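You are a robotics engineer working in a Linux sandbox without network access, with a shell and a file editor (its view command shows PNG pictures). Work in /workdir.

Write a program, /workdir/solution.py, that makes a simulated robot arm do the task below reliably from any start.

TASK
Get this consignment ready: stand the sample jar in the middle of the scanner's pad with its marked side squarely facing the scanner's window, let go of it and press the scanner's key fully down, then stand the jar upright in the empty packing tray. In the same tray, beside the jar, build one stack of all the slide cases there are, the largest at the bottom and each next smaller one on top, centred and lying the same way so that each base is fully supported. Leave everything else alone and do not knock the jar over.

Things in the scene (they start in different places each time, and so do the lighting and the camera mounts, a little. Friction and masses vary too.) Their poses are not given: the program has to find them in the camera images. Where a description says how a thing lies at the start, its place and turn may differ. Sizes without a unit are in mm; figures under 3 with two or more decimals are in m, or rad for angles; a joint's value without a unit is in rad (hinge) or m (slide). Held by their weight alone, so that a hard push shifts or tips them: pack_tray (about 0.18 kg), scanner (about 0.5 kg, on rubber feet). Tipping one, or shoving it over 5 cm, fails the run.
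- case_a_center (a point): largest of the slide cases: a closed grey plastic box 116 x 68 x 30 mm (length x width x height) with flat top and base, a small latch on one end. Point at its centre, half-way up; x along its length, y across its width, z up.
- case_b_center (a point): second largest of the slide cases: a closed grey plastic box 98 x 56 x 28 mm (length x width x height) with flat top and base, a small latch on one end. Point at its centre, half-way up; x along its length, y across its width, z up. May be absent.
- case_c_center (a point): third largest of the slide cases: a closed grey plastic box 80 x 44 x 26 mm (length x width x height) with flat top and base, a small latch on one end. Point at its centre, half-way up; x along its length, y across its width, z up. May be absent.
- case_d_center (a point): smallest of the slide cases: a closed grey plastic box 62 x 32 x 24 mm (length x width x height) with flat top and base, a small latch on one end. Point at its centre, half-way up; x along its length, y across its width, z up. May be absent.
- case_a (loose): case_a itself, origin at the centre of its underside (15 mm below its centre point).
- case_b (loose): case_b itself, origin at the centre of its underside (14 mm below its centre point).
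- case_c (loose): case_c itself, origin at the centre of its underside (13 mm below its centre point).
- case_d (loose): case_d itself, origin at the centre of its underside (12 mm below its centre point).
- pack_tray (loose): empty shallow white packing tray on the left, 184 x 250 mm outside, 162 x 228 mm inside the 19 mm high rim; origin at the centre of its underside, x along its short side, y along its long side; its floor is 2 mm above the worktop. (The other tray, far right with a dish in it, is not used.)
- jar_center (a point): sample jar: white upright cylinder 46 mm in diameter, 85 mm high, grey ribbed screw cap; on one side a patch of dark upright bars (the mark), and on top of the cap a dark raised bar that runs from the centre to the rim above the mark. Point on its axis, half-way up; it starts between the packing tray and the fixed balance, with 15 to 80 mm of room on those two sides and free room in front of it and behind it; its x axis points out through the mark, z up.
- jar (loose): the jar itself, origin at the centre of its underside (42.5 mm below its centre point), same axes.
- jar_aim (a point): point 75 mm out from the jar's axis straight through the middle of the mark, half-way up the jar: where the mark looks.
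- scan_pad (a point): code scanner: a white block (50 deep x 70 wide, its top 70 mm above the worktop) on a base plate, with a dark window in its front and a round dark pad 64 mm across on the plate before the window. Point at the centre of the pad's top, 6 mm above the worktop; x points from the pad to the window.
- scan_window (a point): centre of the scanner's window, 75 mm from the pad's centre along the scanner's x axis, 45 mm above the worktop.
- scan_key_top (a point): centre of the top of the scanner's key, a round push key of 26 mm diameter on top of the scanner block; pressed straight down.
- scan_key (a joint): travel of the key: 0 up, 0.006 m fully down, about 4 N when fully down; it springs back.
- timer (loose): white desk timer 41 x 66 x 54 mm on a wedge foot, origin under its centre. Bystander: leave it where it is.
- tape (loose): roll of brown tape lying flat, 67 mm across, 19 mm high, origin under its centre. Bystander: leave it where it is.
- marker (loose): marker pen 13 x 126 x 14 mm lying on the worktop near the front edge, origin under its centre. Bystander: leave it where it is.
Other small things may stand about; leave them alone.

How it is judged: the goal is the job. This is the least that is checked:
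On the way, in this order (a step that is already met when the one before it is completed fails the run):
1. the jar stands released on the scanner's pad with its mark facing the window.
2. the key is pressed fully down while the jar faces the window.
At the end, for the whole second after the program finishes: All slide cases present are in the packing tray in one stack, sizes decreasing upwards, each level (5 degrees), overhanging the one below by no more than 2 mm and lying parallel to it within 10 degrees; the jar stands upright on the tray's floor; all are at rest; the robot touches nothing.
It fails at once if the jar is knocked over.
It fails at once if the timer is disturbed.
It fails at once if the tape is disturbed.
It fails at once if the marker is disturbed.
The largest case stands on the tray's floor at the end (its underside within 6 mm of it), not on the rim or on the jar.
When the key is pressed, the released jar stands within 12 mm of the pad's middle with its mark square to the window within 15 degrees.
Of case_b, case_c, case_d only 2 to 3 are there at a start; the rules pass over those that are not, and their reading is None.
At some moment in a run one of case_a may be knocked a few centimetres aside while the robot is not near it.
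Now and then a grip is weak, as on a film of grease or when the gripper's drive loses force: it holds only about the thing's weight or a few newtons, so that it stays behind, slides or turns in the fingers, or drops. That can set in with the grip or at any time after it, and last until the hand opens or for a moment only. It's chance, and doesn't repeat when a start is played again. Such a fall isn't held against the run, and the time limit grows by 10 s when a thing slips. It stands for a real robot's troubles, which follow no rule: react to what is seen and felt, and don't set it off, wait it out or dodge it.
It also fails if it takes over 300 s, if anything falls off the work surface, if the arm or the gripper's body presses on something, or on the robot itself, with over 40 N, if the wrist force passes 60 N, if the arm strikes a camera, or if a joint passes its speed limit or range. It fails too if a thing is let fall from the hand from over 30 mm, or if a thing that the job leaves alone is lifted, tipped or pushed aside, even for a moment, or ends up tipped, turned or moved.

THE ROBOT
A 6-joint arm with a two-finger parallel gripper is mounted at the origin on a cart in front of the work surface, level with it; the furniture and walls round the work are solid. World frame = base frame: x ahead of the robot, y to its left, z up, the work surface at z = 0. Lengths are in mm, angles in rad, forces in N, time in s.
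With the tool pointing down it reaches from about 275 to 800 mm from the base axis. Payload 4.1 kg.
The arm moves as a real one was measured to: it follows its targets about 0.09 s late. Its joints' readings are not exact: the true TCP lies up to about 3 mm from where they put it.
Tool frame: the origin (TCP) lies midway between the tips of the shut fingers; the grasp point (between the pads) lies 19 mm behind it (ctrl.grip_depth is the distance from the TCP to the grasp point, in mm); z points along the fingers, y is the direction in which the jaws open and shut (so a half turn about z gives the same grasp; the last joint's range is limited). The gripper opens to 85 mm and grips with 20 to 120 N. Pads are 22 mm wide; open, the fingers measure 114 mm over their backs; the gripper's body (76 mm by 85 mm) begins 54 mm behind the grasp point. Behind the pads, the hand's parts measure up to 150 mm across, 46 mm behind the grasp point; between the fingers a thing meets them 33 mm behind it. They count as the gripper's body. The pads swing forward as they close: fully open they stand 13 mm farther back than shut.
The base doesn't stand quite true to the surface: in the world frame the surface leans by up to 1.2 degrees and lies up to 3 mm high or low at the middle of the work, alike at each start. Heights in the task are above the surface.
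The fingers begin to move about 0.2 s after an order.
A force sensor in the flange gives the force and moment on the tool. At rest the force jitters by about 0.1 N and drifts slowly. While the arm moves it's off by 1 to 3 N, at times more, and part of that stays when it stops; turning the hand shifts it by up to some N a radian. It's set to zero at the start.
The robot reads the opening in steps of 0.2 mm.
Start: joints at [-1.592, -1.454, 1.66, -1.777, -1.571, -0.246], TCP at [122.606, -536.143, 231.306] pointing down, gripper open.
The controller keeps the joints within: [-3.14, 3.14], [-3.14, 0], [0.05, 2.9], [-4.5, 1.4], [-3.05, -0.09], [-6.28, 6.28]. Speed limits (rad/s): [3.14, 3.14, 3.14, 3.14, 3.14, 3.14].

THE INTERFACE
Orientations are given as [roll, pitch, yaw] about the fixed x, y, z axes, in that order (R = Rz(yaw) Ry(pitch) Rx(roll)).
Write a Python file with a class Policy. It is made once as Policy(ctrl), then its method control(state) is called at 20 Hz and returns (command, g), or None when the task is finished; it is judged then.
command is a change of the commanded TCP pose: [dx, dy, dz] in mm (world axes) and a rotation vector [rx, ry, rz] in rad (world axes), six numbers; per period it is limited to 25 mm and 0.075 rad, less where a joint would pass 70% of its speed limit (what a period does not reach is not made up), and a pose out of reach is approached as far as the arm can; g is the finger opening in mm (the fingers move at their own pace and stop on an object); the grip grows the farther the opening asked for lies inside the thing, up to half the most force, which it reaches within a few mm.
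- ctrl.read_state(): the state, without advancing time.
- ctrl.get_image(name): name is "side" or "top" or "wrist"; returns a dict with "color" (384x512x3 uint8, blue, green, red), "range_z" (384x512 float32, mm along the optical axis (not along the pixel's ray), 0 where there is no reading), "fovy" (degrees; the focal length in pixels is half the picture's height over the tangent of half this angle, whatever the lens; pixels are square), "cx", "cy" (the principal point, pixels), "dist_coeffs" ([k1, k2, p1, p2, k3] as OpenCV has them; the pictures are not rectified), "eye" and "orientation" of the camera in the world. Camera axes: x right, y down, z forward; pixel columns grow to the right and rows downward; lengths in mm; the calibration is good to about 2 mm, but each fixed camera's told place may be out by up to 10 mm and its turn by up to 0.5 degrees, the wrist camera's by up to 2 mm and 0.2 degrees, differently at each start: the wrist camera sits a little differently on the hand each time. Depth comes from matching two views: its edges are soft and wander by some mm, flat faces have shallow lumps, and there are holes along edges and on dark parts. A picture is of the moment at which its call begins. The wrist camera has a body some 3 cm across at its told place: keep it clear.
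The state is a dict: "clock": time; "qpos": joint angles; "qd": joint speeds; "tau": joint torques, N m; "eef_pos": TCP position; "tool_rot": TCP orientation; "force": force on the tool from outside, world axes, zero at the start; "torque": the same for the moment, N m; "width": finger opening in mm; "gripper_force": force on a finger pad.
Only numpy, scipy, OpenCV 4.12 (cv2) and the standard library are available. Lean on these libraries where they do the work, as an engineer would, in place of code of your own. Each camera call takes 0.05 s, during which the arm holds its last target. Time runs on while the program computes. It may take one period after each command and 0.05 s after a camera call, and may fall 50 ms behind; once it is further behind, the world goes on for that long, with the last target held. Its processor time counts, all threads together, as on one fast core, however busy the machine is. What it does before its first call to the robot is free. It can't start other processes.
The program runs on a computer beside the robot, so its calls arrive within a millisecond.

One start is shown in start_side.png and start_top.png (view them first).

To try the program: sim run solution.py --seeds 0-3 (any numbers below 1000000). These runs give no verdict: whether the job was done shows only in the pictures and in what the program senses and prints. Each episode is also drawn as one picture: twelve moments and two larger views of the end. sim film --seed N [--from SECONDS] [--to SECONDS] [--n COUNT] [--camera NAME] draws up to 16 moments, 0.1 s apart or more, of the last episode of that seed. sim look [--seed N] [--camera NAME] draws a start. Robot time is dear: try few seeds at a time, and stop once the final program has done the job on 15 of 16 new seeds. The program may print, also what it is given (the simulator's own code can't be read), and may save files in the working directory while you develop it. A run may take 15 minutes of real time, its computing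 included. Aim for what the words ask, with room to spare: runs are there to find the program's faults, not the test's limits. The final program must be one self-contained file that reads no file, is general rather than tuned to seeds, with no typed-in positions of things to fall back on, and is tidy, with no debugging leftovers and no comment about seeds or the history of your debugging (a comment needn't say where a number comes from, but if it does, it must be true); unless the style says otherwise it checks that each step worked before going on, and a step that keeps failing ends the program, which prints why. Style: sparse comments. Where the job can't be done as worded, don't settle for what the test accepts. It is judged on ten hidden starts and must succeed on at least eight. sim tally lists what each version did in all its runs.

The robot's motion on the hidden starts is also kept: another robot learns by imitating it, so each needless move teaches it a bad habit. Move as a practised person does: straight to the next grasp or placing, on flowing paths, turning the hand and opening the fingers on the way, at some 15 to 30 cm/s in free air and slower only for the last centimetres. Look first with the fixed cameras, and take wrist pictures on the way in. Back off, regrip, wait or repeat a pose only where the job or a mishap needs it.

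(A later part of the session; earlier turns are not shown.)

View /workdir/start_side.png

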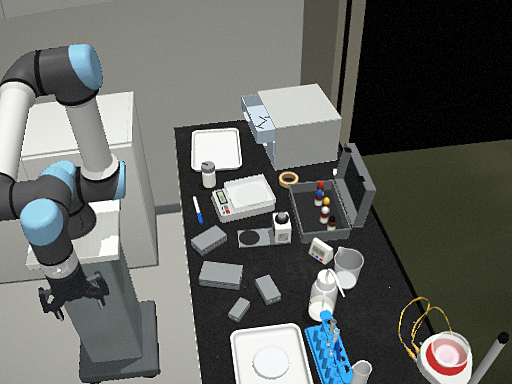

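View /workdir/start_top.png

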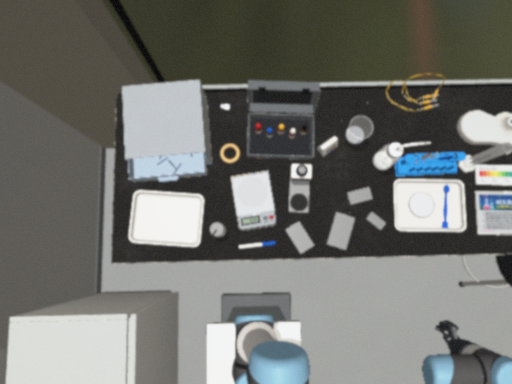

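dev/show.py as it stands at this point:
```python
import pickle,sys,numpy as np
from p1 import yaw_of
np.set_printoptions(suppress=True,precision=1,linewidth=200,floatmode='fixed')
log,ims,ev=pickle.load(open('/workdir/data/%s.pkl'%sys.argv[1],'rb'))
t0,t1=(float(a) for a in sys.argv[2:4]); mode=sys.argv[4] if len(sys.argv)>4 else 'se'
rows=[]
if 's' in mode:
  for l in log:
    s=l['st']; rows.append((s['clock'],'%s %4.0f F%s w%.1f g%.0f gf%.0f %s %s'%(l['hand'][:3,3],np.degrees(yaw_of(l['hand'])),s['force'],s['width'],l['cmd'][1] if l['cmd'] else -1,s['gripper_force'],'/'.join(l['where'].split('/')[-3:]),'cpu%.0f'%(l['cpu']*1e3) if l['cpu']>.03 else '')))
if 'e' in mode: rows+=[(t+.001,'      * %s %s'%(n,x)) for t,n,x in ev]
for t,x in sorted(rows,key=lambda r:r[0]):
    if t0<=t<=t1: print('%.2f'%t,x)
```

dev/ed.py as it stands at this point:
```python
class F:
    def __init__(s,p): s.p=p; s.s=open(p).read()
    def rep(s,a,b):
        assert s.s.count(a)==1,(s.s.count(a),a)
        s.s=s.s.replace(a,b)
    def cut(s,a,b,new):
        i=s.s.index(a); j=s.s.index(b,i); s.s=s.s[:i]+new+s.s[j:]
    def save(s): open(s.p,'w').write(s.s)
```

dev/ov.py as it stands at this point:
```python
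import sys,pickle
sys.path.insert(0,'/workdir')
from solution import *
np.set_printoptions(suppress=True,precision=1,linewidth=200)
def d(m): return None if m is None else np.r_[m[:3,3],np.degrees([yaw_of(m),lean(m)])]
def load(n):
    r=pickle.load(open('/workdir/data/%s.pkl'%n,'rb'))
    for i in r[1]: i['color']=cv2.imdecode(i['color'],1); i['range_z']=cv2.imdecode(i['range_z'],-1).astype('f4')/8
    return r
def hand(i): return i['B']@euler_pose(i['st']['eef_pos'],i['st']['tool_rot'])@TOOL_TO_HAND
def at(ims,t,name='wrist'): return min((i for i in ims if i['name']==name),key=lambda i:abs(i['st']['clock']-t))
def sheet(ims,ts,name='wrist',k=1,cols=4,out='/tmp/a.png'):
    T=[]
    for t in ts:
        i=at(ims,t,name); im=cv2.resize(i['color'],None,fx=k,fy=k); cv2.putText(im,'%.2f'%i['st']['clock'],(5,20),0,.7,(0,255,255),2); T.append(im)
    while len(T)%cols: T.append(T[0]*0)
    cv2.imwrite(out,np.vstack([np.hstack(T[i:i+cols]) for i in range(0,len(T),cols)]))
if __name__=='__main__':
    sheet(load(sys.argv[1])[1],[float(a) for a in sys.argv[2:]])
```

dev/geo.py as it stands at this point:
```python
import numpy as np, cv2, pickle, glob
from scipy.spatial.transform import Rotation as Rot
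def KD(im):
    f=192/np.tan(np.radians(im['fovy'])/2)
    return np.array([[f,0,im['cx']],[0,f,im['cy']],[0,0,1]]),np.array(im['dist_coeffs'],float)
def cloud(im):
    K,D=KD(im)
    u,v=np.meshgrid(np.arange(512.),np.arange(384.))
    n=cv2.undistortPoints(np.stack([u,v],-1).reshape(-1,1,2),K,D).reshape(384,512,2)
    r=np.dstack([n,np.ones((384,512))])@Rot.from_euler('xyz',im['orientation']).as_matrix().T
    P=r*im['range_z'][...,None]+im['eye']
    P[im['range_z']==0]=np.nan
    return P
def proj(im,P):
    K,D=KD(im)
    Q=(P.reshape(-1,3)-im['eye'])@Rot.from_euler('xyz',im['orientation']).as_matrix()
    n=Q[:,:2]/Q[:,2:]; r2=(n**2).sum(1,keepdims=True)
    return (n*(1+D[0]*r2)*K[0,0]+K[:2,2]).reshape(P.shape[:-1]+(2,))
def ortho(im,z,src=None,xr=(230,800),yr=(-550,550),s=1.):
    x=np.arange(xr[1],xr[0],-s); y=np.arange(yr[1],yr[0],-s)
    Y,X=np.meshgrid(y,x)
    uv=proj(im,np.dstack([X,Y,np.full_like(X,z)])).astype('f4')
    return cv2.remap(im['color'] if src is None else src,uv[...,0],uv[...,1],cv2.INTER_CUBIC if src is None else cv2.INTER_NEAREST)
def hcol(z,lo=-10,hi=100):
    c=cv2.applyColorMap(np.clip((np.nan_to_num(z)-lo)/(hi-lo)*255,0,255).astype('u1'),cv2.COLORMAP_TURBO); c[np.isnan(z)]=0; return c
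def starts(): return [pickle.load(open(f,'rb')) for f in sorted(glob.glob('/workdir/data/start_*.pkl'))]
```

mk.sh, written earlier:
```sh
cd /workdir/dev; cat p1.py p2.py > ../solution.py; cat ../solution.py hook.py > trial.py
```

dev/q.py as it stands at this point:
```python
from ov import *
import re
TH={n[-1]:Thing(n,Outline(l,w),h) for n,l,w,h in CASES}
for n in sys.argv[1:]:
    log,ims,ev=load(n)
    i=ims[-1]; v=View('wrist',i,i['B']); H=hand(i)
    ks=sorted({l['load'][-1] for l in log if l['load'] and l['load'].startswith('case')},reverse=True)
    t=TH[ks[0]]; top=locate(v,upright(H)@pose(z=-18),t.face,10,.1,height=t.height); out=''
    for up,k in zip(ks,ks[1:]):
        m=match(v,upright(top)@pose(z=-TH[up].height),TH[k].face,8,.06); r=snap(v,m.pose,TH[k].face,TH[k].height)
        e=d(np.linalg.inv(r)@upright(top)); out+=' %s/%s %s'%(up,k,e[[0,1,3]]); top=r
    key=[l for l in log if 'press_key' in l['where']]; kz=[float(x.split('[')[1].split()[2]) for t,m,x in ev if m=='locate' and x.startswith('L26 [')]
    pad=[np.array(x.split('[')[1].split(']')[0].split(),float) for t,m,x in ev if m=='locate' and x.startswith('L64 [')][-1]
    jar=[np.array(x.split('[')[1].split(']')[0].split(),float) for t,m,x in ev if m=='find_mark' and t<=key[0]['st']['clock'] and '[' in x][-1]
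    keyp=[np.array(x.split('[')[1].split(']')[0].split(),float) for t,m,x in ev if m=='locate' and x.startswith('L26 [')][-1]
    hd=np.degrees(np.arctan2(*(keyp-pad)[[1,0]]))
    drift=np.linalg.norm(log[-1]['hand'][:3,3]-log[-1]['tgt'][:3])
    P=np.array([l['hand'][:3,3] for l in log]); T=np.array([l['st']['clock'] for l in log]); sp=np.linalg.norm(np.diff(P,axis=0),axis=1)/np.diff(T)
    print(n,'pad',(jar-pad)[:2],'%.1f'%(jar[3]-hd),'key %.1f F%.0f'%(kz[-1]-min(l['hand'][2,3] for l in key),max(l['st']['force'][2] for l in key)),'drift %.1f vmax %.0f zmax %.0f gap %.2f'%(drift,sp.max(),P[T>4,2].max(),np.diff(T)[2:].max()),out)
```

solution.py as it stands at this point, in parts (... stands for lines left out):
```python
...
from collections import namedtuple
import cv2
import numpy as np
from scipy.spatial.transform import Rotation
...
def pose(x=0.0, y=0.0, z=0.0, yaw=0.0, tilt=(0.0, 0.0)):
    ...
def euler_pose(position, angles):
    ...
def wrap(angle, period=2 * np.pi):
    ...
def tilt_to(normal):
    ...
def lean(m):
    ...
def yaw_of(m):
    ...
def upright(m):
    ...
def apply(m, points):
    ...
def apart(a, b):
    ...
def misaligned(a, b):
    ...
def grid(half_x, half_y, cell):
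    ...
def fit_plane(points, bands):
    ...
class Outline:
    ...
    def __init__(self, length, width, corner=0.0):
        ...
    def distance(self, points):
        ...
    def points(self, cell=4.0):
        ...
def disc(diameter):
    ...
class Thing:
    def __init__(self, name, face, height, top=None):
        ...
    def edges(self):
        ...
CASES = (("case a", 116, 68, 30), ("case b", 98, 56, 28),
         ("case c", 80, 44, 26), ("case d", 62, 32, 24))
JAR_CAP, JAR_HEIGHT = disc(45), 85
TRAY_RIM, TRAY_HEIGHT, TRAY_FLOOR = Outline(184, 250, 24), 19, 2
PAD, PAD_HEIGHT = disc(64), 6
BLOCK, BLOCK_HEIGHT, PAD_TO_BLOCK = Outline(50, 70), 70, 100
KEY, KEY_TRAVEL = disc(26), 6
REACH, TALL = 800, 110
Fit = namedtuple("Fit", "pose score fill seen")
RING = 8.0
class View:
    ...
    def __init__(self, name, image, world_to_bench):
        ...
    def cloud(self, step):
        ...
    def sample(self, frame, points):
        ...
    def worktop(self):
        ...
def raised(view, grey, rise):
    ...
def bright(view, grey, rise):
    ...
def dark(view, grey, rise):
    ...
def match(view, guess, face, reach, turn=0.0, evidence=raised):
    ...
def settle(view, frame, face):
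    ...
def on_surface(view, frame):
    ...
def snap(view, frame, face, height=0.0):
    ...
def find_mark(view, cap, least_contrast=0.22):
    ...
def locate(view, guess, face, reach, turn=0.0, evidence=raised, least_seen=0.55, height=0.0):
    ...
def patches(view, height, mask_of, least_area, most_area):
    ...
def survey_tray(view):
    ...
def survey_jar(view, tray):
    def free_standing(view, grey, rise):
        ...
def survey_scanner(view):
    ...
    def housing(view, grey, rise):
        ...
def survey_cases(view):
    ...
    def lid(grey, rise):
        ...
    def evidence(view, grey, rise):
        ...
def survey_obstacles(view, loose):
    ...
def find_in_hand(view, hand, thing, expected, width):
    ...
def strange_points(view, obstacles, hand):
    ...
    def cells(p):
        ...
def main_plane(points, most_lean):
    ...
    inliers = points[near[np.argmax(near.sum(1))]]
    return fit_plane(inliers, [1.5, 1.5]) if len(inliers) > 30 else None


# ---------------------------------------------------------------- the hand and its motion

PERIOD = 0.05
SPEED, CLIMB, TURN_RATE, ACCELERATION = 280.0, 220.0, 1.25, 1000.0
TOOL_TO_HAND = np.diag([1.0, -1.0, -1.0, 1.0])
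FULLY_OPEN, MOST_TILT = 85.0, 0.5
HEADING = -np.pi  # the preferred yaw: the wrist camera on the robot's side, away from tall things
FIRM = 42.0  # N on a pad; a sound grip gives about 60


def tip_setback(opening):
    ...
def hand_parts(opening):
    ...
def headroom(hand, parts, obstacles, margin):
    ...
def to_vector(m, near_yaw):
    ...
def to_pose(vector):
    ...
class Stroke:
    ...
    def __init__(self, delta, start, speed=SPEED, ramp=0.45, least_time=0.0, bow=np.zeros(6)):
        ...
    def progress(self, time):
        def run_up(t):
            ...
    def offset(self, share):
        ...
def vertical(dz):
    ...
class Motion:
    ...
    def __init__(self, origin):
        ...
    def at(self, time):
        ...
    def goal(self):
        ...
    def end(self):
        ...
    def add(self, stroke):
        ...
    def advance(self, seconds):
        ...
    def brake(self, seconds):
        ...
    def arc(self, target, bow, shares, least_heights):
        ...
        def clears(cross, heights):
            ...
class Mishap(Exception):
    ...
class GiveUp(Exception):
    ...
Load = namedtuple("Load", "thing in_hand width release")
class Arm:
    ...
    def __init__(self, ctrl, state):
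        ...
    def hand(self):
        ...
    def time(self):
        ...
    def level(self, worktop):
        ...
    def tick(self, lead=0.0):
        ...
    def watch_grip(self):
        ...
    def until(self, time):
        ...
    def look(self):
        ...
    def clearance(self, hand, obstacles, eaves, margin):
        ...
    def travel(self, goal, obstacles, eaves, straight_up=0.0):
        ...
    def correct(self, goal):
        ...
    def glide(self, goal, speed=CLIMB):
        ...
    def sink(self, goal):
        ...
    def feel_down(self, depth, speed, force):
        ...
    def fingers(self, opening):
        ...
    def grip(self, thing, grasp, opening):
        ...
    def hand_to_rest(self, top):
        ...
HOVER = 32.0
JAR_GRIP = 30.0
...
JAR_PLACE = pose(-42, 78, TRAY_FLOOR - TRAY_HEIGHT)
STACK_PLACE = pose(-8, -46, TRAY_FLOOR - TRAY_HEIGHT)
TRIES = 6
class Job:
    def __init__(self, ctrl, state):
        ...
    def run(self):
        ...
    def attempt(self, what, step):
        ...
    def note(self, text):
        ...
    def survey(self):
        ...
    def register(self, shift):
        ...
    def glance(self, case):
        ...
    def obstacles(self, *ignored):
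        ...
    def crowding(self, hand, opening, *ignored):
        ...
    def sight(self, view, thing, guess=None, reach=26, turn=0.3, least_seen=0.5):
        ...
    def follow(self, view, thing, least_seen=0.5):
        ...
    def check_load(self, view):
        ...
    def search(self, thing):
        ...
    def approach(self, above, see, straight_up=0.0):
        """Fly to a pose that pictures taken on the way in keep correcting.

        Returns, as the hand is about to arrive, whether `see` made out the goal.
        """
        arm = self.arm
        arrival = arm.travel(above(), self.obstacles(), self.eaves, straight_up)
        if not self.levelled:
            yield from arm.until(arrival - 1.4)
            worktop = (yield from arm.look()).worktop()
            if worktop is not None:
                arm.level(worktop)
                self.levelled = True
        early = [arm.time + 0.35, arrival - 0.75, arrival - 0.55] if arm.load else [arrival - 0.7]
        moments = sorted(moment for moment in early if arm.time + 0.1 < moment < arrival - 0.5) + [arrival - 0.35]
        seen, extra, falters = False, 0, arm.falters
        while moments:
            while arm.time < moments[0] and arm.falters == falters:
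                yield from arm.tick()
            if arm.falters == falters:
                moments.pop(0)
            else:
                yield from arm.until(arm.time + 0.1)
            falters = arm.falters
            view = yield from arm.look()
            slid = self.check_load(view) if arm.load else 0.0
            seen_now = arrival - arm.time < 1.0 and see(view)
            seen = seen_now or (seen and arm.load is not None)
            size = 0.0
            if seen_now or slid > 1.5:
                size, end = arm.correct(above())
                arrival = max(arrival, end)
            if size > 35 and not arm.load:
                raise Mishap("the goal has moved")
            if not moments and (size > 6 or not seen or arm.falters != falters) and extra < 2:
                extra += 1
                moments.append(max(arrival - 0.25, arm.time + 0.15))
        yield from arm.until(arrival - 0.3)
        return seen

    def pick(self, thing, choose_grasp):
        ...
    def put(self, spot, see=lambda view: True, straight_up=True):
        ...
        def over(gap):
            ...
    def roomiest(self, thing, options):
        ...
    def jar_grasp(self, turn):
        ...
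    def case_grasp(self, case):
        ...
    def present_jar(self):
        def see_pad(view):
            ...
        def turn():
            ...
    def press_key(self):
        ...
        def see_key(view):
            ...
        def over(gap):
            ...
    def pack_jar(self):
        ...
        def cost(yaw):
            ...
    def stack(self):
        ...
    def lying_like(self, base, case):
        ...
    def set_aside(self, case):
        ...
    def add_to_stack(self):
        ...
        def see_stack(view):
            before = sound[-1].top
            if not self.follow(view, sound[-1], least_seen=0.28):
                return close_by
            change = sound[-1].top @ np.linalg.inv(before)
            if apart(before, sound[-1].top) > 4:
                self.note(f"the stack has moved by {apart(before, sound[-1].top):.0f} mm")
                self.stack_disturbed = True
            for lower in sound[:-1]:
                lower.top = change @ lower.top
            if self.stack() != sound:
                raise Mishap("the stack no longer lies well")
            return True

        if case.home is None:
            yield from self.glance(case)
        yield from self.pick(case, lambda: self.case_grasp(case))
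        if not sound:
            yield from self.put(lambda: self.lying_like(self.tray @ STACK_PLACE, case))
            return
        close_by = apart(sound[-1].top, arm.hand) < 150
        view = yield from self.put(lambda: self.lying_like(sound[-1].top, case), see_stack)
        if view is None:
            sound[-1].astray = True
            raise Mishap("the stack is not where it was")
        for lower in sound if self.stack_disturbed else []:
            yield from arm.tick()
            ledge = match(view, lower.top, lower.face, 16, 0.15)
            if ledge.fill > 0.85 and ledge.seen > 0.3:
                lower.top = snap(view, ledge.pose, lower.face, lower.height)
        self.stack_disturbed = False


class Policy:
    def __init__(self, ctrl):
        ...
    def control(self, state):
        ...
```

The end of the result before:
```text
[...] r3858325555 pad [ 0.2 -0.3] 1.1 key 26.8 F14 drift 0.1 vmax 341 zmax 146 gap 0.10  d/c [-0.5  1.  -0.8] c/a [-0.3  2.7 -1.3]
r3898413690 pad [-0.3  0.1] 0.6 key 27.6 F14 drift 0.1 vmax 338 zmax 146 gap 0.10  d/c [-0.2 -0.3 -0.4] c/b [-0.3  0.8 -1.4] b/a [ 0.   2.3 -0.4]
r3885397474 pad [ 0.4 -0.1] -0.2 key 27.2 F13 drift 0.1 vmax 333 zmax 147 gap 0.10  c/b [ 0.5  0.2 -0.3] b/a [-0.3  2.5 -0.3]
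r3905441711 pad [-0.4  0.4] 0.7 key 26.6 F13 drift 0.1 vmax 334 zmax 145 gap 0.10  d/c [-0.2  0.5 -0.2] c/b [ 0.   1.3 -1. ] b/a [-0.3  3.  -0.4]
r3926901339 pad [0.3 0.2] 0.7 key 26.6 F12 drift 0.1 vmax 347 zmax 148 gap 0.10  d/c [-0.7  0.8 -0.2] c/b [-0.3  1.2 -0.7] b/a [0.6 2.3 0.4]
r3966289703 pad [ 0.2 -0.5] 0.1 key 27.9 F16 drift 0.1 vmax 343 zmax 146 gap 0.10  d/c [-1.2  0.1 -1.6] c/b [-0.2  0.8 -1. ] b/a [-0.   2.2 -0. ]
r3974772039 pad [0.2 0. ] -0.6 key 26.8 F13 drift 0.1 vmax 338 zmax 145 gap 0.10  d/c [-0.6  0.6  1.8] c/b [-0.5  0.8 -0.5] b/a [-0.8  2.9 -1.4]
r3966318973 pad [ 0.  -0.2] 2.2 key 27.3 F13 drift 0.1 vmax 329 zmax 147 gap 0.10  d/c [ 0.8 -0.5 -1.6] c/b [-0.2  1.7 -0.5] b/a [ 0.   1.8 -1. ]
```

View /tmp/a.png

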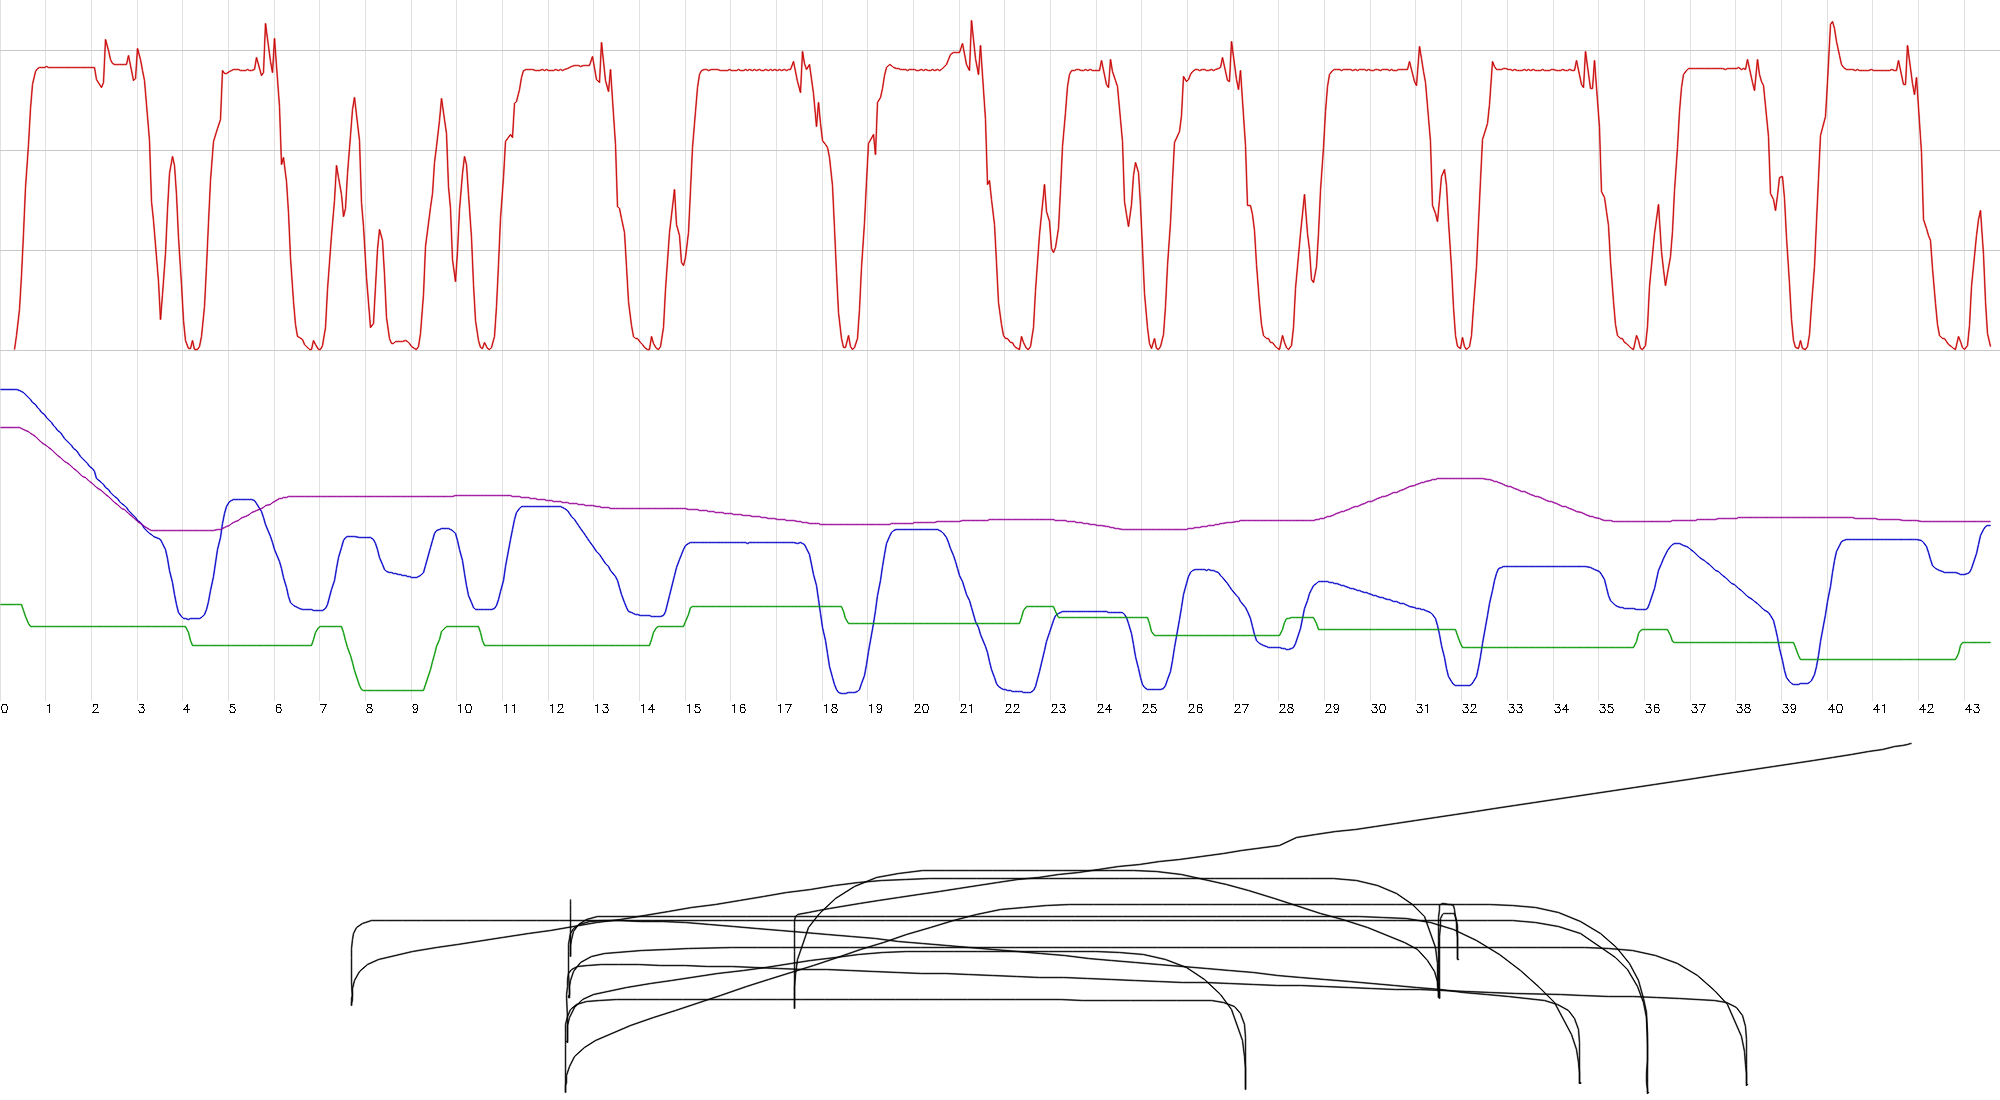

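```bash
cd /workdir/dev; sed -i "s/min(l\['hand'\]\[2,3\] for l in key)/min(l['hand'][2,3] for l in key if l['st']['width']<2)/" q.py; python3 q.py r3826238854 r3823893580 r3805056976 r3841178450 r3858325555 r3898413690 r3885397474 r3905441711 r3926901339 r3966289703 r3974772039 r3966318973 | cut -c1-50; for r in r3926901339 r3966318973 r3905441711; do python3 show.py $r 20 37 e | grep -E "locate L(116|98) \[" | awk -F'[][]' '{split($2,a," "); if ((a[3]<34||(a[3]>59&&a[3]<62)) && a[2]>200) print}'; echo; done; python3 show.py r3966318973 2.7 3.8 | grep -v match
```

```text
r3826238854 pad [-0.4  0.2] 0.0 key 7.4 F14 drift 
r3823893580 pad [ 0.2 -0.2] 0.5 key 7.7 F14 drift 
r3805056976 pad [-0.1 -0.4] -0.7 key 8.1 F13 drift
r3841178450 pad [0.3 0.3] -0.0 key 6.4 F13 drift 0
r3858325555 pad [ 0.2 -0.3] 1.1 key 7.5 F14 drift 
r3898413690 pad [-0.3  0.1] 0.6 key 7.3 F14 drift 
r3885397474 pad [ 0.4 -0.1] -0.2 key 6.5 F13 drift
r3905441711 pad [-0.4  0.4] 0.7 key 8.1 F13 drift 
r3926901339 pad [0.3 0.2] 0.7 key 5.7 F12 drift 0.
r3966289703 pad [ 0.2 -0.5] 0.1 key 7.2 F16 drift 
r3974772039 pad [0.2 0. ] -0.6 key 7.2 F13 drift 0
r3966318973 pad [ 0.  -0.2] 2.2 key 6.1 F13 drift 
21.29       * locate L116 [512.  285.9  32.8  -0.3   0.3] 12ms
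27.74       * locate L116 [510.6 284.6  32.6   0.2   0.2] 12ms
27.94       * locate L116 [511.6 284.6  32.6  -0.4   0.4] 16ms
28.14       * locate L116 [511.9 284.5  32.6  -0.3   0.4] 12ms
29.34       * locate L98 [511.6 284.5  60.8 178.7   0.2] 8ms
35.54       * locate L98 [509.7 283.7  60.7 179.1   0.2] 8ms
35.74       * locate L98 [510.1 283.5  60.7 179.4   0.3] 8ms
35.94       * locate L98 [511.5 283.   60.7 179.4   0.3] 8ms

22.67       * locate L116 [475.  256.8  32.  176.9   0.2] 16ms
26.77       * locate L116 [473.3 256.2  32.4 177.1   0.2] 16ms
26.97       * locate L116 [474.3 256.2  32.1 176.5   0.2] 12ms
27.17       * locate L116 [474.8 256.   32.  176.4   0.1] 12ms
28.37       * locate L98 [475.3 256.6  60.  176.6   0.1] 11ms
34.52       * locate L98 [473.1 254.7  60.4 176.6   0.3] 8ms
34.72       * locate L98 [474.2 255.3  60.2 176.7   0.2] 8ms
34.92       * locate L98 [474.9 255.1  60.  176.    0.2] 12ms

20.97       * locate L116 [478.4 270.4  31.1 172.8   0.1] 12ms
27.12       * locate L116 [476.8 269.   31.3 172.8   0. ] 12ms
27.32       * locate L116 [477.2 269.8  31.2 172.9   0.1] 16ms
27.52       * locate L116 [478.5 269.3  31.2 172.7   0.1] 12ms
28.72       * locate L98 [478.9 269.8  59.2 172.8   0.1] 8ms
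33.97       * locate L98 [477.2 267.5  59.5 172.9   0.1] 8ms
34.17       * locate L98 [478.2 268.   59.3 173.    0.2] 8ms
34.37       * locate L98 [478.7 267.6  59.2 172.6   0. ] 8ms

2.72 [459.7 -22.4 141.8] -172 F[-3.6 -1.9  0.5] w63.1 g63 gf0 present_jar/pick/approach 
2.77 [467.4 -10.5 140.0] -174 F[-2.9 -2.1  0.7] w63.1 g63 gf0 pick/approach/look 
2.82 [475.4   1.8 138.2] -176 F[-5.0 -3.0  0.1] w63.1 g63 gf0 present_jar/pick/approach 
2.82       * locate L45 None 4ms
2.92 [489.8  24.2 134.5]  180 F[-6.4 -3.2  0.2] w63.1 g63 gf0 present_jar/pick/approach 
2.97 [497.3  35.4 132.6]  178 F[-3.5 -2.1  0.2] w63.1 g63 gf0 present_jar/pick/approach 
3.02 [505.6  47.8 130.6]  175 F[-3.7 -0.8 -0.3] w63.1 g63 gf0 present_jar/pick/approach 
3.07 [513.4  59.8 128.5]  173 F[-2.9 -0.6 -1.1] w63.1 g63 gf0 present_jar/pick/approach 
3.12 [521.0  71.4 126.5]  171 F[-3.6 -1.4 -0.0] w63.1 g63 gf0 pick/approach/look 
3.17 [528.3  82.6 124.5]  169 F[-4.6 -1.3  0.4] w63.1 g63 gf0 present_jar/pick/approach 
3.17       * locate L45 [544.8 120.7  84.7 -46.    0.2] 4ms
3.17       * find_mark [544.8 120.7  84.7 -44.4   0.2] 0ms
3.27 [539.3 100.0 120.7]  166 F[-4.8 -2.0  0.6] w63.1 g63 gf0 present_jar/pick/approach 
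3.32 [542.6 106.5 119.4]  165 F[-3.4  0.2 -0.6] w63.1 g63 gf0 pick/approach/look 
3.37 [544.6 112.6 118.1]  164 F[-4.2  0.7 -0.1] w63.1 g63 gf0 present_jar/pick/until 
3.37       * locate L45 [545.2 120.9  84.7 -44.4   0. ] 4ms
3.37       * find_mark [545.2 120.9  84.7 -44.3   0. ] 0ms
3.47 [545.1 119.3 116.7]  164 F[-4.1  0.2  1.0] w63.1 g63 gf0 present_jar/pick/until 
3.52 [545.1 120.3 115.6]  164 F[-4.7 -0.5  1.6] w63.1 g63 gf0 present_jar/pick/until 
3.57 [545.1 120.7 112.9]  165 F[-5.0  0.0  0.8] w63.1 g63 gf0 present_jar/pick/until 
3.62 [545.3 120.9 108.0]  165 F[-4.8 -0.6  0.8] w63.1 g63 gf0 present_jar/pick/until 
3.67 [545.5 120.9 101.0]  165 F[-4.5 -0.2  1.2] w63.1 g63 gf0 present_jar/pick/until 
3.72 [545.5 120.9  92.2]  165 F[-4.8 -0.5  1.2] w63.1 g63 gf0 present_jar/pick/until 
3.77 [545.4 120.9  82.5]  165 F[-3.4 -0.3  0.6] w63.1 g63 gf0 present_jar/pick/until
```

```bash
cd /workdir/dev; python3 - <<'E'
from ed import F
f=F('p2.py')
f.rep("SPEED, CLIMB, TURN_RATE, ACCELERATION = 280.0, 220.0,","SPEED, CLIMB, TURN_RATE, ACCELERATION = 260.0, 200.0,")
f.rep("else [arrival - 0.7]","else [arrival - 0.6]")
f.rep("""            if ledge.fill > 0.85 and ledge.seen > 0.3:
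                lower.top = snap(view, ledge.pose, lower.face, lower.height)
""","""            if ledge.fill > 0.85 and ledge.seen > 0.3:
                top = snap(view, ledge.pose, lower.face, lower.height)
                if apart(top, lower.top) > 4 or misaligned(top, lower.top) > 0.06:
                    lower.top = top
""")
f.save()
E
sh mk.sh; cat > t6.py <<'E'
from ov import *
from geo import starts
class C:
    def __init__(s,d): s.d=d
    def get_image(s,n): return s.d[n]
    def read_state(s): return s.d['st']
rng=np.random.default_rng(0); R=[]
for k,D in enumerate(starts()):
    j=Job(C(D),D['st']); j.survey(); a=j.cases[0]; home=a.top
    for _ in range(25):
        th=rng.uniform(0,6.28); r=rng.uniform(30,55); a.top=pose(r*np.cos(th),r*np.sin(th))@home@pose(yaw=rng.uniform(-.15,.15))
        gap=a.face.distance(apply(np.linalg.inv(a.top),j.obstacles(a))).min()
        if gap<2 or apply(a.top,a.face.rim)[:,0].min()<365: continue
        g,o=j.case_grasp(a); R.append((gap,j.crowding(a.top@g,o,a),abs(g[0,3])))
R=np.array(R); 
for m in (2,10): Q=R[R[:,0]>m]; print(m,len(Q),'>5',(Q[:,1]>5).mean(),'>20',(Q[:,1]>20).mean(),'shifted',(Q[:,2]>0).mean())
E
python3 t6.py
cat > drop.py <<'E'

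_Q=Policy
class Policy(_Q):
    """Development only: opens the fingers for a moment in mid-carry to exercise the recovery."""
    def __init__(s,c):
        super().__init__(c); s.left=0; s.plan=None
    def control(s,st):
        r=super().control(st); a=s.job.arm
        if r is None: return r
        if s.plan is None:
            rng=np.random.default_rng(int(abs(s.job.tray[0,3])*1000)); s.plan={s.job.cases[k].name:rng.uniform(-260,200) for k in rng.permutation(len(s.job.cases))[:2]}
        n=a.load and a.load.thing.name
        if n in s.plan and a.hand[1,3]>s.plan[n] and a.hand[2,3]>50:
            del s.plan[n]; s.left=2; s.w=a.load.width+6; print('DROP',n,'%.1f'%st['clock'],_d(a.hand))
        if s.left: s.left-=1; return r[0],s.w
        return r
E
cat trial.py drop.py > trial_drop.py; cd ..; sim run dev/trial_drop.py --seeds 30-33 2>&1| grep -v -E "picture|printed"
```

```text
2 385 >5 0.0025974025974025974 >20 0.0 shifted 0.1038961038961039
10 306 >5 0.0032679738562091504 >20 0.0 shifted 0.0784313725490196
seed 30: ran (52.99 s, 0.44 s of it while the program computed)
  peaks (forces smoothed over 0.04 s; joint_speed as a share of its limit): {'wrist_N': 22.93, 'joint_speed': 0.66}
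    DROP case a 20.9 [ 483.2 -183.1   87.8 -124.5    0.2]
    21.3 s: case a slipped out of the fingers
    DROP case d 44.9 [ 432.6 -189.6  110.2 -101.     0. ]
    45.3 s: case d slipped out of the fingers
    Done.
    REC r4259039868
    weak 6 [(21.19, 'case a', 0), (21.24, 'case a', 0), (21.29, 'case a', 0), (45.14, 'case d', 0)] (45.24, 'case d', 0)
    tray [482.9 309.5  19.    2.3   0. ] pad ['L64 [ 529.4 -151.1    6.4    1.8    0.3]'] maxcpu 75
    r[-41.5  78.1  69.7 -76.3] a[ -7.3 -46.5  13.8  -0.6] b[ -6.6 -50.3  42.   -0.2] c[ -6.3 -50.2  68.2  -1.5] d[ -5.5 -50.9  92.4 178.3]
seed 31: ran (45.85 s, 0.45 s of it while the program computed)
  peaks (forces smoothed over 0.04 s; joint_speed as a share of its limit): {'wrist_N': 18.98, 'joint_speed': 0.51}
    DROP case a 19.2 [ 439.9 -168.7   55.3 -103.4    0. ]
    19.6 s: case a slipped out of the fingers
    36.6 s: the grip on case c is weak
    DROP case c 41.6 [470.3 150.1  94.3 158.8   0.3]
    41.9 s: case c has moved in the fingers
    42.1 s: case c slipped out of the fingers
    43.5 s: there is no room for the fingers beside case c
    43.6 s: there is no room for the fingers beside case c
    43.8 s: there is no room for the fingers beside case c
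    44.1 s: there is no room for the fingers beside case c
    Stopped: could not build the stack: there is no room for the fingers beside case c
    REC r4242172929
    weak 31 [(19.45, 'case a', 0), (19.5, 'case a', 0), (19.55, 'case a', 0), (36.55, 'case c', 13)] (42.05, 'case c', 0)
    tray [498.2 352.2  19.    0.    0. ] pad ['L64 [ 546.2 -160.9    6.3   -0.9    0.3]'] maxcpu 80
    r[-41.5  78.   66.8  -1.1] a[ -8.4 -49.6  12.3  -0.8] b[ -8.4 -49.5  40.2 178.8] c[-19.2 -78.2  27.2  -1.4]
seed 32: ran (56.68 s, 0.47 s of it while the program computed)
  peaks (forces smoothed over 0.04 s; joint_speed as a share of its limit): {'wrist_N': 28.08, 'joint_speed': 0.61}
    DROP case b 27.3 [ 434.9 -135.1   86.1 -157.     0.1]
    27.7 s: case b slipped out of the fingers
    30.8 s: the stack has moved by 44 mm
    30.8 s: the stack no longer lies well
    30.8 s: setting case b aside
    DROP case c 49.3 [ 443.4 -147.4   92.9  172.7    0. ]
    49.7 s: case c slipped out of the fingers
    Done.
    REC r4285293998
    weak 6 [(27.57, 'case b', 0), (27.62, 'case b', 0), (27.67, 'case b', 0), (49.57, 'case c', 0)] (49.67, 'case c', 0)
    tray [472.  284.9  19.   -2.7   0. ] pad ['L64 [ 562.5 -236.1    5.9   22.     0.5]'] maxcpu 91
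    r[-41.3  78.1  68.9 -19.4] a[  -6.4  -49.    13.4 -179.5] b[ -5.9 -48.5  41.5   0.2] c[ -4.9 -48.5  67.5   0.2]
seed 33: ran (30.52 s, 0.32 s of it while the program computed)
  peaks (forces smoothed over 0.04 s; joint_speed as a share of its limit): {'wrist_N': 17.76, 'joint_speed': 0.52}
    14.8 s: case a has moved by 29 mm
    DROP case b 27.1 [505.1  15.7  94.3 169.8   0. ]
    27.5 s: case b slipped out of the fingers
    28.5 s: there is no room for the fingers beside case b
    28.6 s: there is no room for the fingers beside case b
    28.7 s: there is no room for the fingers beside case b
    28.8 s: there is no room for the fingers beside case b
    28.9 s: there is no room for the fingers beside case b
    Stopped: could not build the stack: there is no room for the fingers beside case b
    REC r4236642632
    weak 3 [(27.37, 'case b', 0), (27.42, 'case b', 0), (27.47, 'case b', 0)] (27.47, 'case b', 0)
    tray [538.4 330.9  19.   -4.4   0. ] pad ['L64 [ 522.4 -208.     6.2   12.8    0.6]'] maxcpu 97
    r[-41.6  78.   69.   60.9] a[ -7.5 -46.   13.7  -0.4] b[  -9.5 -242.1    8.8    4.6] d[ -49.  -779.7    5.  -176.8]
4 run
```

```bash
cd /workdir/dev; python3 - <<'E'
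from ov import *
o=[]
for n,ts in (('r4242172929',[41.9,42.8,43.5,50]),('r4236642632',[27.3,28.2,28.5,40]),('r4259039868',[22,22.4,46,46.4])):
    sheet(load(n)[1],ts); o.append(cv2.imread('/tmp/a.png'))
cv2.imwrite('/tmp/a.png',np.vstack(o))
E
python3 show.py r4242172929 42 45 e | grep locate; python3 show.py r4236642632 27.5 30 e | grep locate;  python3 show.py r4242172929 36.2 40 | grep -v match
```

View /tmp/a.png

```text
42.05       * locate L80 None 0ms
42.05       * locate L80 None 0ms
42.05       * locate L98 [489.8 302.7  59.2 178.8   0. ] 12ms
42.90       * locate L80 [479.1 272.7  48.8  -1.6  31.8] 29ms
43.25       * locate L80 [479.1 273.3  48.5  -1.6  31.7] 14ms
43.50       * locate L80 [479.  273.6  47.8  -2.   31.5] 8ms
43.60       * locate L80 [478.3 274.   47.   -1.6  32.8] 12ms
43.75       * locate L80 [479.  273.9  46.6  -1.7  34.2] 12ms
43.90       * locate L80 None 5ms
44.10       * locate L80 [479.  274.   46.2  -1.4  34.8] 8ms
28.32       * locate L98 [510.5  90.6  27.9  -0.    0.3] 37ms
28.47       * locate L98 [510.4  90.4  27.8   0.2   0.3] 9ms
28.57       * locate L98 [510.4  90.3  27.7   0.3   0.2] 12ms
28.67       * locate L98 [510.4  90.1  27.7   0.3   0.3] 16ms
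28.77       * locate L98 [510.4  90.3  27.7   0.2   0.2] 12ms
28.87       * locate L98 [510.4  90.3  27.8   0.2   0.2] 12ms
36.20 [ 408.8 -310.9    3.1]  101 F[-2.3 -2.6 -0.3] w54.2 g29 gf0 pick/grip/fingers 
36.25 [ 408.8 -311.0    3.1]  101 F[-4.8 -3.7 -0.4] w46.8 g29 gf0 pick/grip/fingers 
36.30 [ 409.1 -311.3    3.5]  101 F[-2.4 -2.7 -0.3] w42.8 g29 gf62 pick/grip/fingers 
36.35 [ 409.0 -311.2    3.4]  101 F[-2.0 -2.2  4.3] w42.8 g29 gf63 add_to_stack/put/approach 
36.40 [ 409.0 -311.2    3.4]  101 F[-1.8 -2.8  2.7] w42.8 g29 gf63 add_to_stack/put/approach 
36.45 [ 409.0 -311.1    3.5]  101 F[-2.3 -2.6 -0.9] w42.8 g29 gf62 add_to_stack/put/approach 
36.50 [ 408.8 -310.9    4.1]  101 F[-2.5 -2.9 -1.4] w43.2 g29 gf48 add_to_stack/put/approach 
36.55 [ 408.7 -310.8    6.1]  101 F[-2.6 -2.2 -1.6] w43.7 g29 gf13 put/approach/until 
36.60 [ 408.7 -310.7   10.0]  101 F[-3.3 -1.9 -2.6] w43.9 g29 gf11 put/approach/until 
36.65 [ 408.7 -310.6   15.8]  101 F[-3.5 -3.3 -1.9] w43.9 g29 gf10 pick/put/approach 
36.70 [ 408.8 -310.1   23.4]  101 F[-2.3 -3.3 -1.5] w43.9 g29 gf10 put/approach/look 
36.75 [ 409.0 -308.9   32.2]  101 F[-2.0 -4.2 -2.4] w43.9 g29 gf10 pick/put/sink 
36.75       * locate L80 [ 410.9 -309.6   55.5  101.     0.2] 8ms
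36.75       * find_in_hand case c [-1.  -1.7 23.3  0.2  0.3] 8ms
36.85 [ 409.8 -307.1   46.2]  101 F[-2.3 -2.2  1.3] w43.9 g29 gf10 pick/put/sink 
36.90 [ 409.5 -307.5   46.6]  101 F[-2.6 -2.0  2.4] w43.9 g29 gf10 pick/put/sink 
36.95 [ 409.0 -308.7   41.7]  101 F[-2.3 -2.0  2.5] w43.9 g29 gf10 pick/put/sink 
37.00 [ 408.3 -309.9   32.4]  101 F[-2.9 -2.6  0.7] w43.9 g29 gf10 pick/put/feel_down 
37.05 [ 407.5 -310.3   21.7]  100 F[-2.7 -2.8 -1.8] w43.9 g29 gf10 pick/put/feel_down 
37.10 [ 406.9 -310.1   13.0]  100 F[-2.3 -3.0 -3.4] w43.9 g29 gf10 pick/put/feel_down 
37.15 [ 406.7 -309.9    7.8]  100 F[-2.7 -2.3 -2.4] w43.9 g29 gf10 pick/put/feel_down 
37.20 [ 406.7 -310.0    5.6]  100 F[-3.2 -2.3 -1.3] w43.9 g29 gf10 pick/put/feel_down 
37.25 [ 406.8 -310.1    4.6]  100 F[-3.7 -2.1 -1.2] w43.9 g29 gf10 pick/put/feel_down 
37.30 [ 406.9 -310.1    3.9]  100 F[-3.0 -2.7 -1.2] w43.9 g29 gf10 pick/put/feel_down 
37.35 [ 406.9 -310.2    3.4]  100 F[-2.9 -2.7 -0.5] w43.9 g29 gf10 pick/put/feel_down 
37.40 [ 406.9 -310.3    2.8]  100 F[-2.9 -2.8  1.2] w43.9 g29 gf10 pick/put/feel_down 
37.45 [ 407.0 -310.3    2.3]  100 F[-3.0 -3.0  1.1] w43.9 g29 gf10 pick/put/feel_down 
37.50 [ 407.0 -310.3    1.7]  100 F[-2.8 -2.7  0.8] w43.9 g29 gf10 pick/put/feel_down 
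37.55 [ 407.0 -310.3    1.1]  100 F[-3.3 -2.5  0.7] w43.9 g29 gf10 pick/put/feel_down 
37.60 [ 407.0 -310.3    0.5]  100 F[-2.9 -2.4  0.4] w43.9 g29 gf10 pick/put/feel_down 
37.65 [ 407.0 -310.3   -0.1]  100 F[-2.9 -3.1  0.2] w43.9 g29 gf10 pick/put/feel_down 
37.70 [ 407.0 -310.3   -0.7]  100 F[-3.4 -2.7 -0.1] w43.9 g29 gf10 pick/put/feel_down 
37.75 [ 407.0 -310.3   -1.3]  100 F[-3.1 -2.2  0.2] w43.9 g29 gf10 pick/put/feel_down 
37.80 [ 407.0 -310.3   -1.9]  100 F[-3.0 -2.8  0.2] w43.9 g29 gf10 pick/put/feel_down 
37.85 [ 407.0 -310.3   -2.4]  100 F[-2.5 -2.2  6.1] w43.9 g60 gf11 pick/put/fingers 
37.90 [ 407.2 -310.5   -2.4]  100 F[-2.4 -2.4  7.0] w43.9 g60 gf11 pick/put/fingers 
37.95 [ 407.2 -310.6   -2.4]  100 F[-2.4 -2.4  7.0] w43.9 g60 gf10 pick/put/fingers 
38.00 [ 407.3 -310.6   -2.4]  100 F[-2.4 -2.2  6.9] w43.9 g60 gf10 pick/put/fingers 
38.05 [ 407.3 -310.6   -2.4]  100 F[-2.5 -2.4  6.7] w43.9 g60 gf10 pick/put/fingers 
38.10 [ 407.1 -310.4   -2.7]  100 F[-2.5 -2.5  0.1] w49.8 g60 gf0 pick/put/fingers 
38.15 [ 407.0 -310.3   -2.8]  100 F[-2.5 -2.5  0.3] w57.1 g60 gf0 pick/put/fingers 
38.20 [ 407.0 -310.2   -2.9]  100 F[-2.2 -2.5  0.4] w59.8 g60 gf0 pick/put/until 
38.25 [ 407.0 -310.2   -2.9]  100 F[-2.5 -2.5 -0.1] w60.0 g60 gf0 pick/put/until 
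38.30 [ 406.9 -310.2   -2.6]  100 F[-2.4 -2.6 -0.6] w60.0 g60 gf0 pick/put/until 
38.35 [ 406.9 -310.1   -1.4]  100 F[-2.5 -2.8 -1.0] w60.0 g60 gf0 pick/put/look 
38.40 [ 406.8 -310.0    1.7]  100 F[-2.2 -3.5 -2.7] w60.0 g60 gf0 pick/approach/look 
38.40       * locate L80 [ 408.7 -311.2   26.5  100.1    0.3] 12ms
38.50 [ 407.0 -310.3   13.6]  100 F[-2.9 -3.1 -4.5] w60.0 g60 gf0 add_to_stack/pick/until 
38.50       * locate L80 [ 408.9 -311.    26.6   99.7    0.3] 12ms
38.60 [ 407.4 -310.7   32.3]  100 F[-3.7 -3.5 -1.7] w60.0 g60 gf0 add_to_stack/pick/until 
38.65 [ 407.5 -310.6   40.7]  100 F[-2.8 -2.5  0.1] w60.0 g60 gf0 add_to_stack/pick/until 
38.70 [ 408.4 -311.2   46.9]  100 F[-2.7 -2.8  2.8] w60.0 g60 gf0 add_to_stack/pick/until 
38.75 [ 409.0 -311.6   47.2]  100 F[-2.1 -2.6  3.0] w60.0 g60 gf0 add_to_stack/pick/until 
38.80 [ 409.2 -311.5   42.1]  100 F[-2.5 -3.0  1.8] w60.0 g60 gf0 add_to_stack/pick/until 
38.85 [ 409.2 -311.4   34.1]  100 F[-2.7 -3.0  0.1] w60.0 g60 gf0 add_to_stack/pick/until 
38.90 [ 409.0 -311.3   25.1]  100 F[-2.8 -2.9  0.3] w60.0 g60 gf0 add_to_stack/pick/until 
38.95 [ 408.9 -311.0   16.9]  100 F[-2.8 -3.0 -0.7] w60.0 g29 gf0 pick/grip/fingers 
39.00 [ 408.7 -310.9   10.4]  100 F[-2.3 -2.6 -1.4] w60.0 g29 gf0 pick/grip/fingers 
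39.05 [ 408.6 -310.8    6.2]  100 F[-2.8 -3.2 -1.4] w60.0 g29 gf0 pick/grip/fingers 
39.10 [ 408.7 -310.8    4.2]  100 F[-3.0 -2.4 -0.4] w60.0 g29 gf0 pick/grip/fingers 
39.15 [ 408.7 -310.9    3.4]  100 F[-2.9 -2.6 -0.1] w60.0 g29 gf0 pick/grip/fingers 
39.20 [ 408.8 -310.9    3.3]  100 F[-3.1 -2.5 -0.2] w54.1 g29 gf0 pick/grip/fingers 
39.25 [ 408.8 -311.0    3.3]  100 F[-3.0 -2.5  0.6] w46.8 g29 gf0 pick/grip/fingers 
39.30 [ 409.1 -311.3    3.7]  100 F[-2.6 -3.2  0.1] w42.8 g29 gf62 pick/grip/fingers 
39.35 [ 409.0 -311.2    3.6]  100 F[-2.9 -3.1  4.2] w42.8 g29 gf63 add_to_stack/put/approach 
39.40 [ 409.0 -311.2    3.6]  100 F[-2.5 -3.6  3.1] w42.8 g29 gf63 add_to_stack/put/approach 
39.45 [ 408.9 -311.1    3.7]  100 F[-2.7 -2.9 -0.3] w42.8 g29 gf62 add_to_stack/put/approach 
39.50 [ 408.8 -310.9    4.3]  100 F[-2.6 -3.2 -1.0] w42.8 g29 gf62 add_to_stack/put/approach 
39.55 [ 408.7 -310.8    6.3]  100 F[-2.2 -3.1 -1.2] w42.8 g29 gf62 add_to_stack/put/approach 
39.60 [ 408.7 -310.7   10.2]  100 F[-2.8 -3.0 -1.7] w42.8 g29 gf62 add_to_stack/put/approach 
39.65 [ 408.7 -310.6   16.0]  100 F[-3.0 -3.4 -1.8] w42.8 g29 gf62 add_to_stack/put/approach 
39.70 [ 408.8 -310.0   23.7]  100 F[-3.7 -3.2 -1.8] w42.8 g29 gf62 put/approach/look 
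39.75 [ 409.1 -308.1   33.1]  100 F[-3.6 -4.8 -2.3] w42.8 g29 gf62 add_to_stack/put/approach 
39.75       * locate L80 [ 410.8 -308.3   55.8  100.2    0.3] 4ms
39.75       * find_in_hand case c [-0.5 -1.7 22.8  0.2  0.3] 4ms
39.85 [ 410.5 -300.7   52.1]  101 F[-3.4 -6.5 -3.9] w42.8 g29 gf62 add_to_stack/put/approach 
39.90 [ 411.0 -293.5   61.2]  102 F[-3.8 -4.3 -2.0] w42.8 g29 gf62 add_to_stack/put/approach 
39.95 [ 412.4 -284.2   71.4]  103 F[-3.4 -3.8 -0.9] w42.8 g29 gf62 add_to_stack/put/approach 
40.00 [ 413.9 -273.6   79.9]  105 F[-2.9 -3.7 -0.5] w42.8 g29 gf62 add_to_stack/put/approach
```

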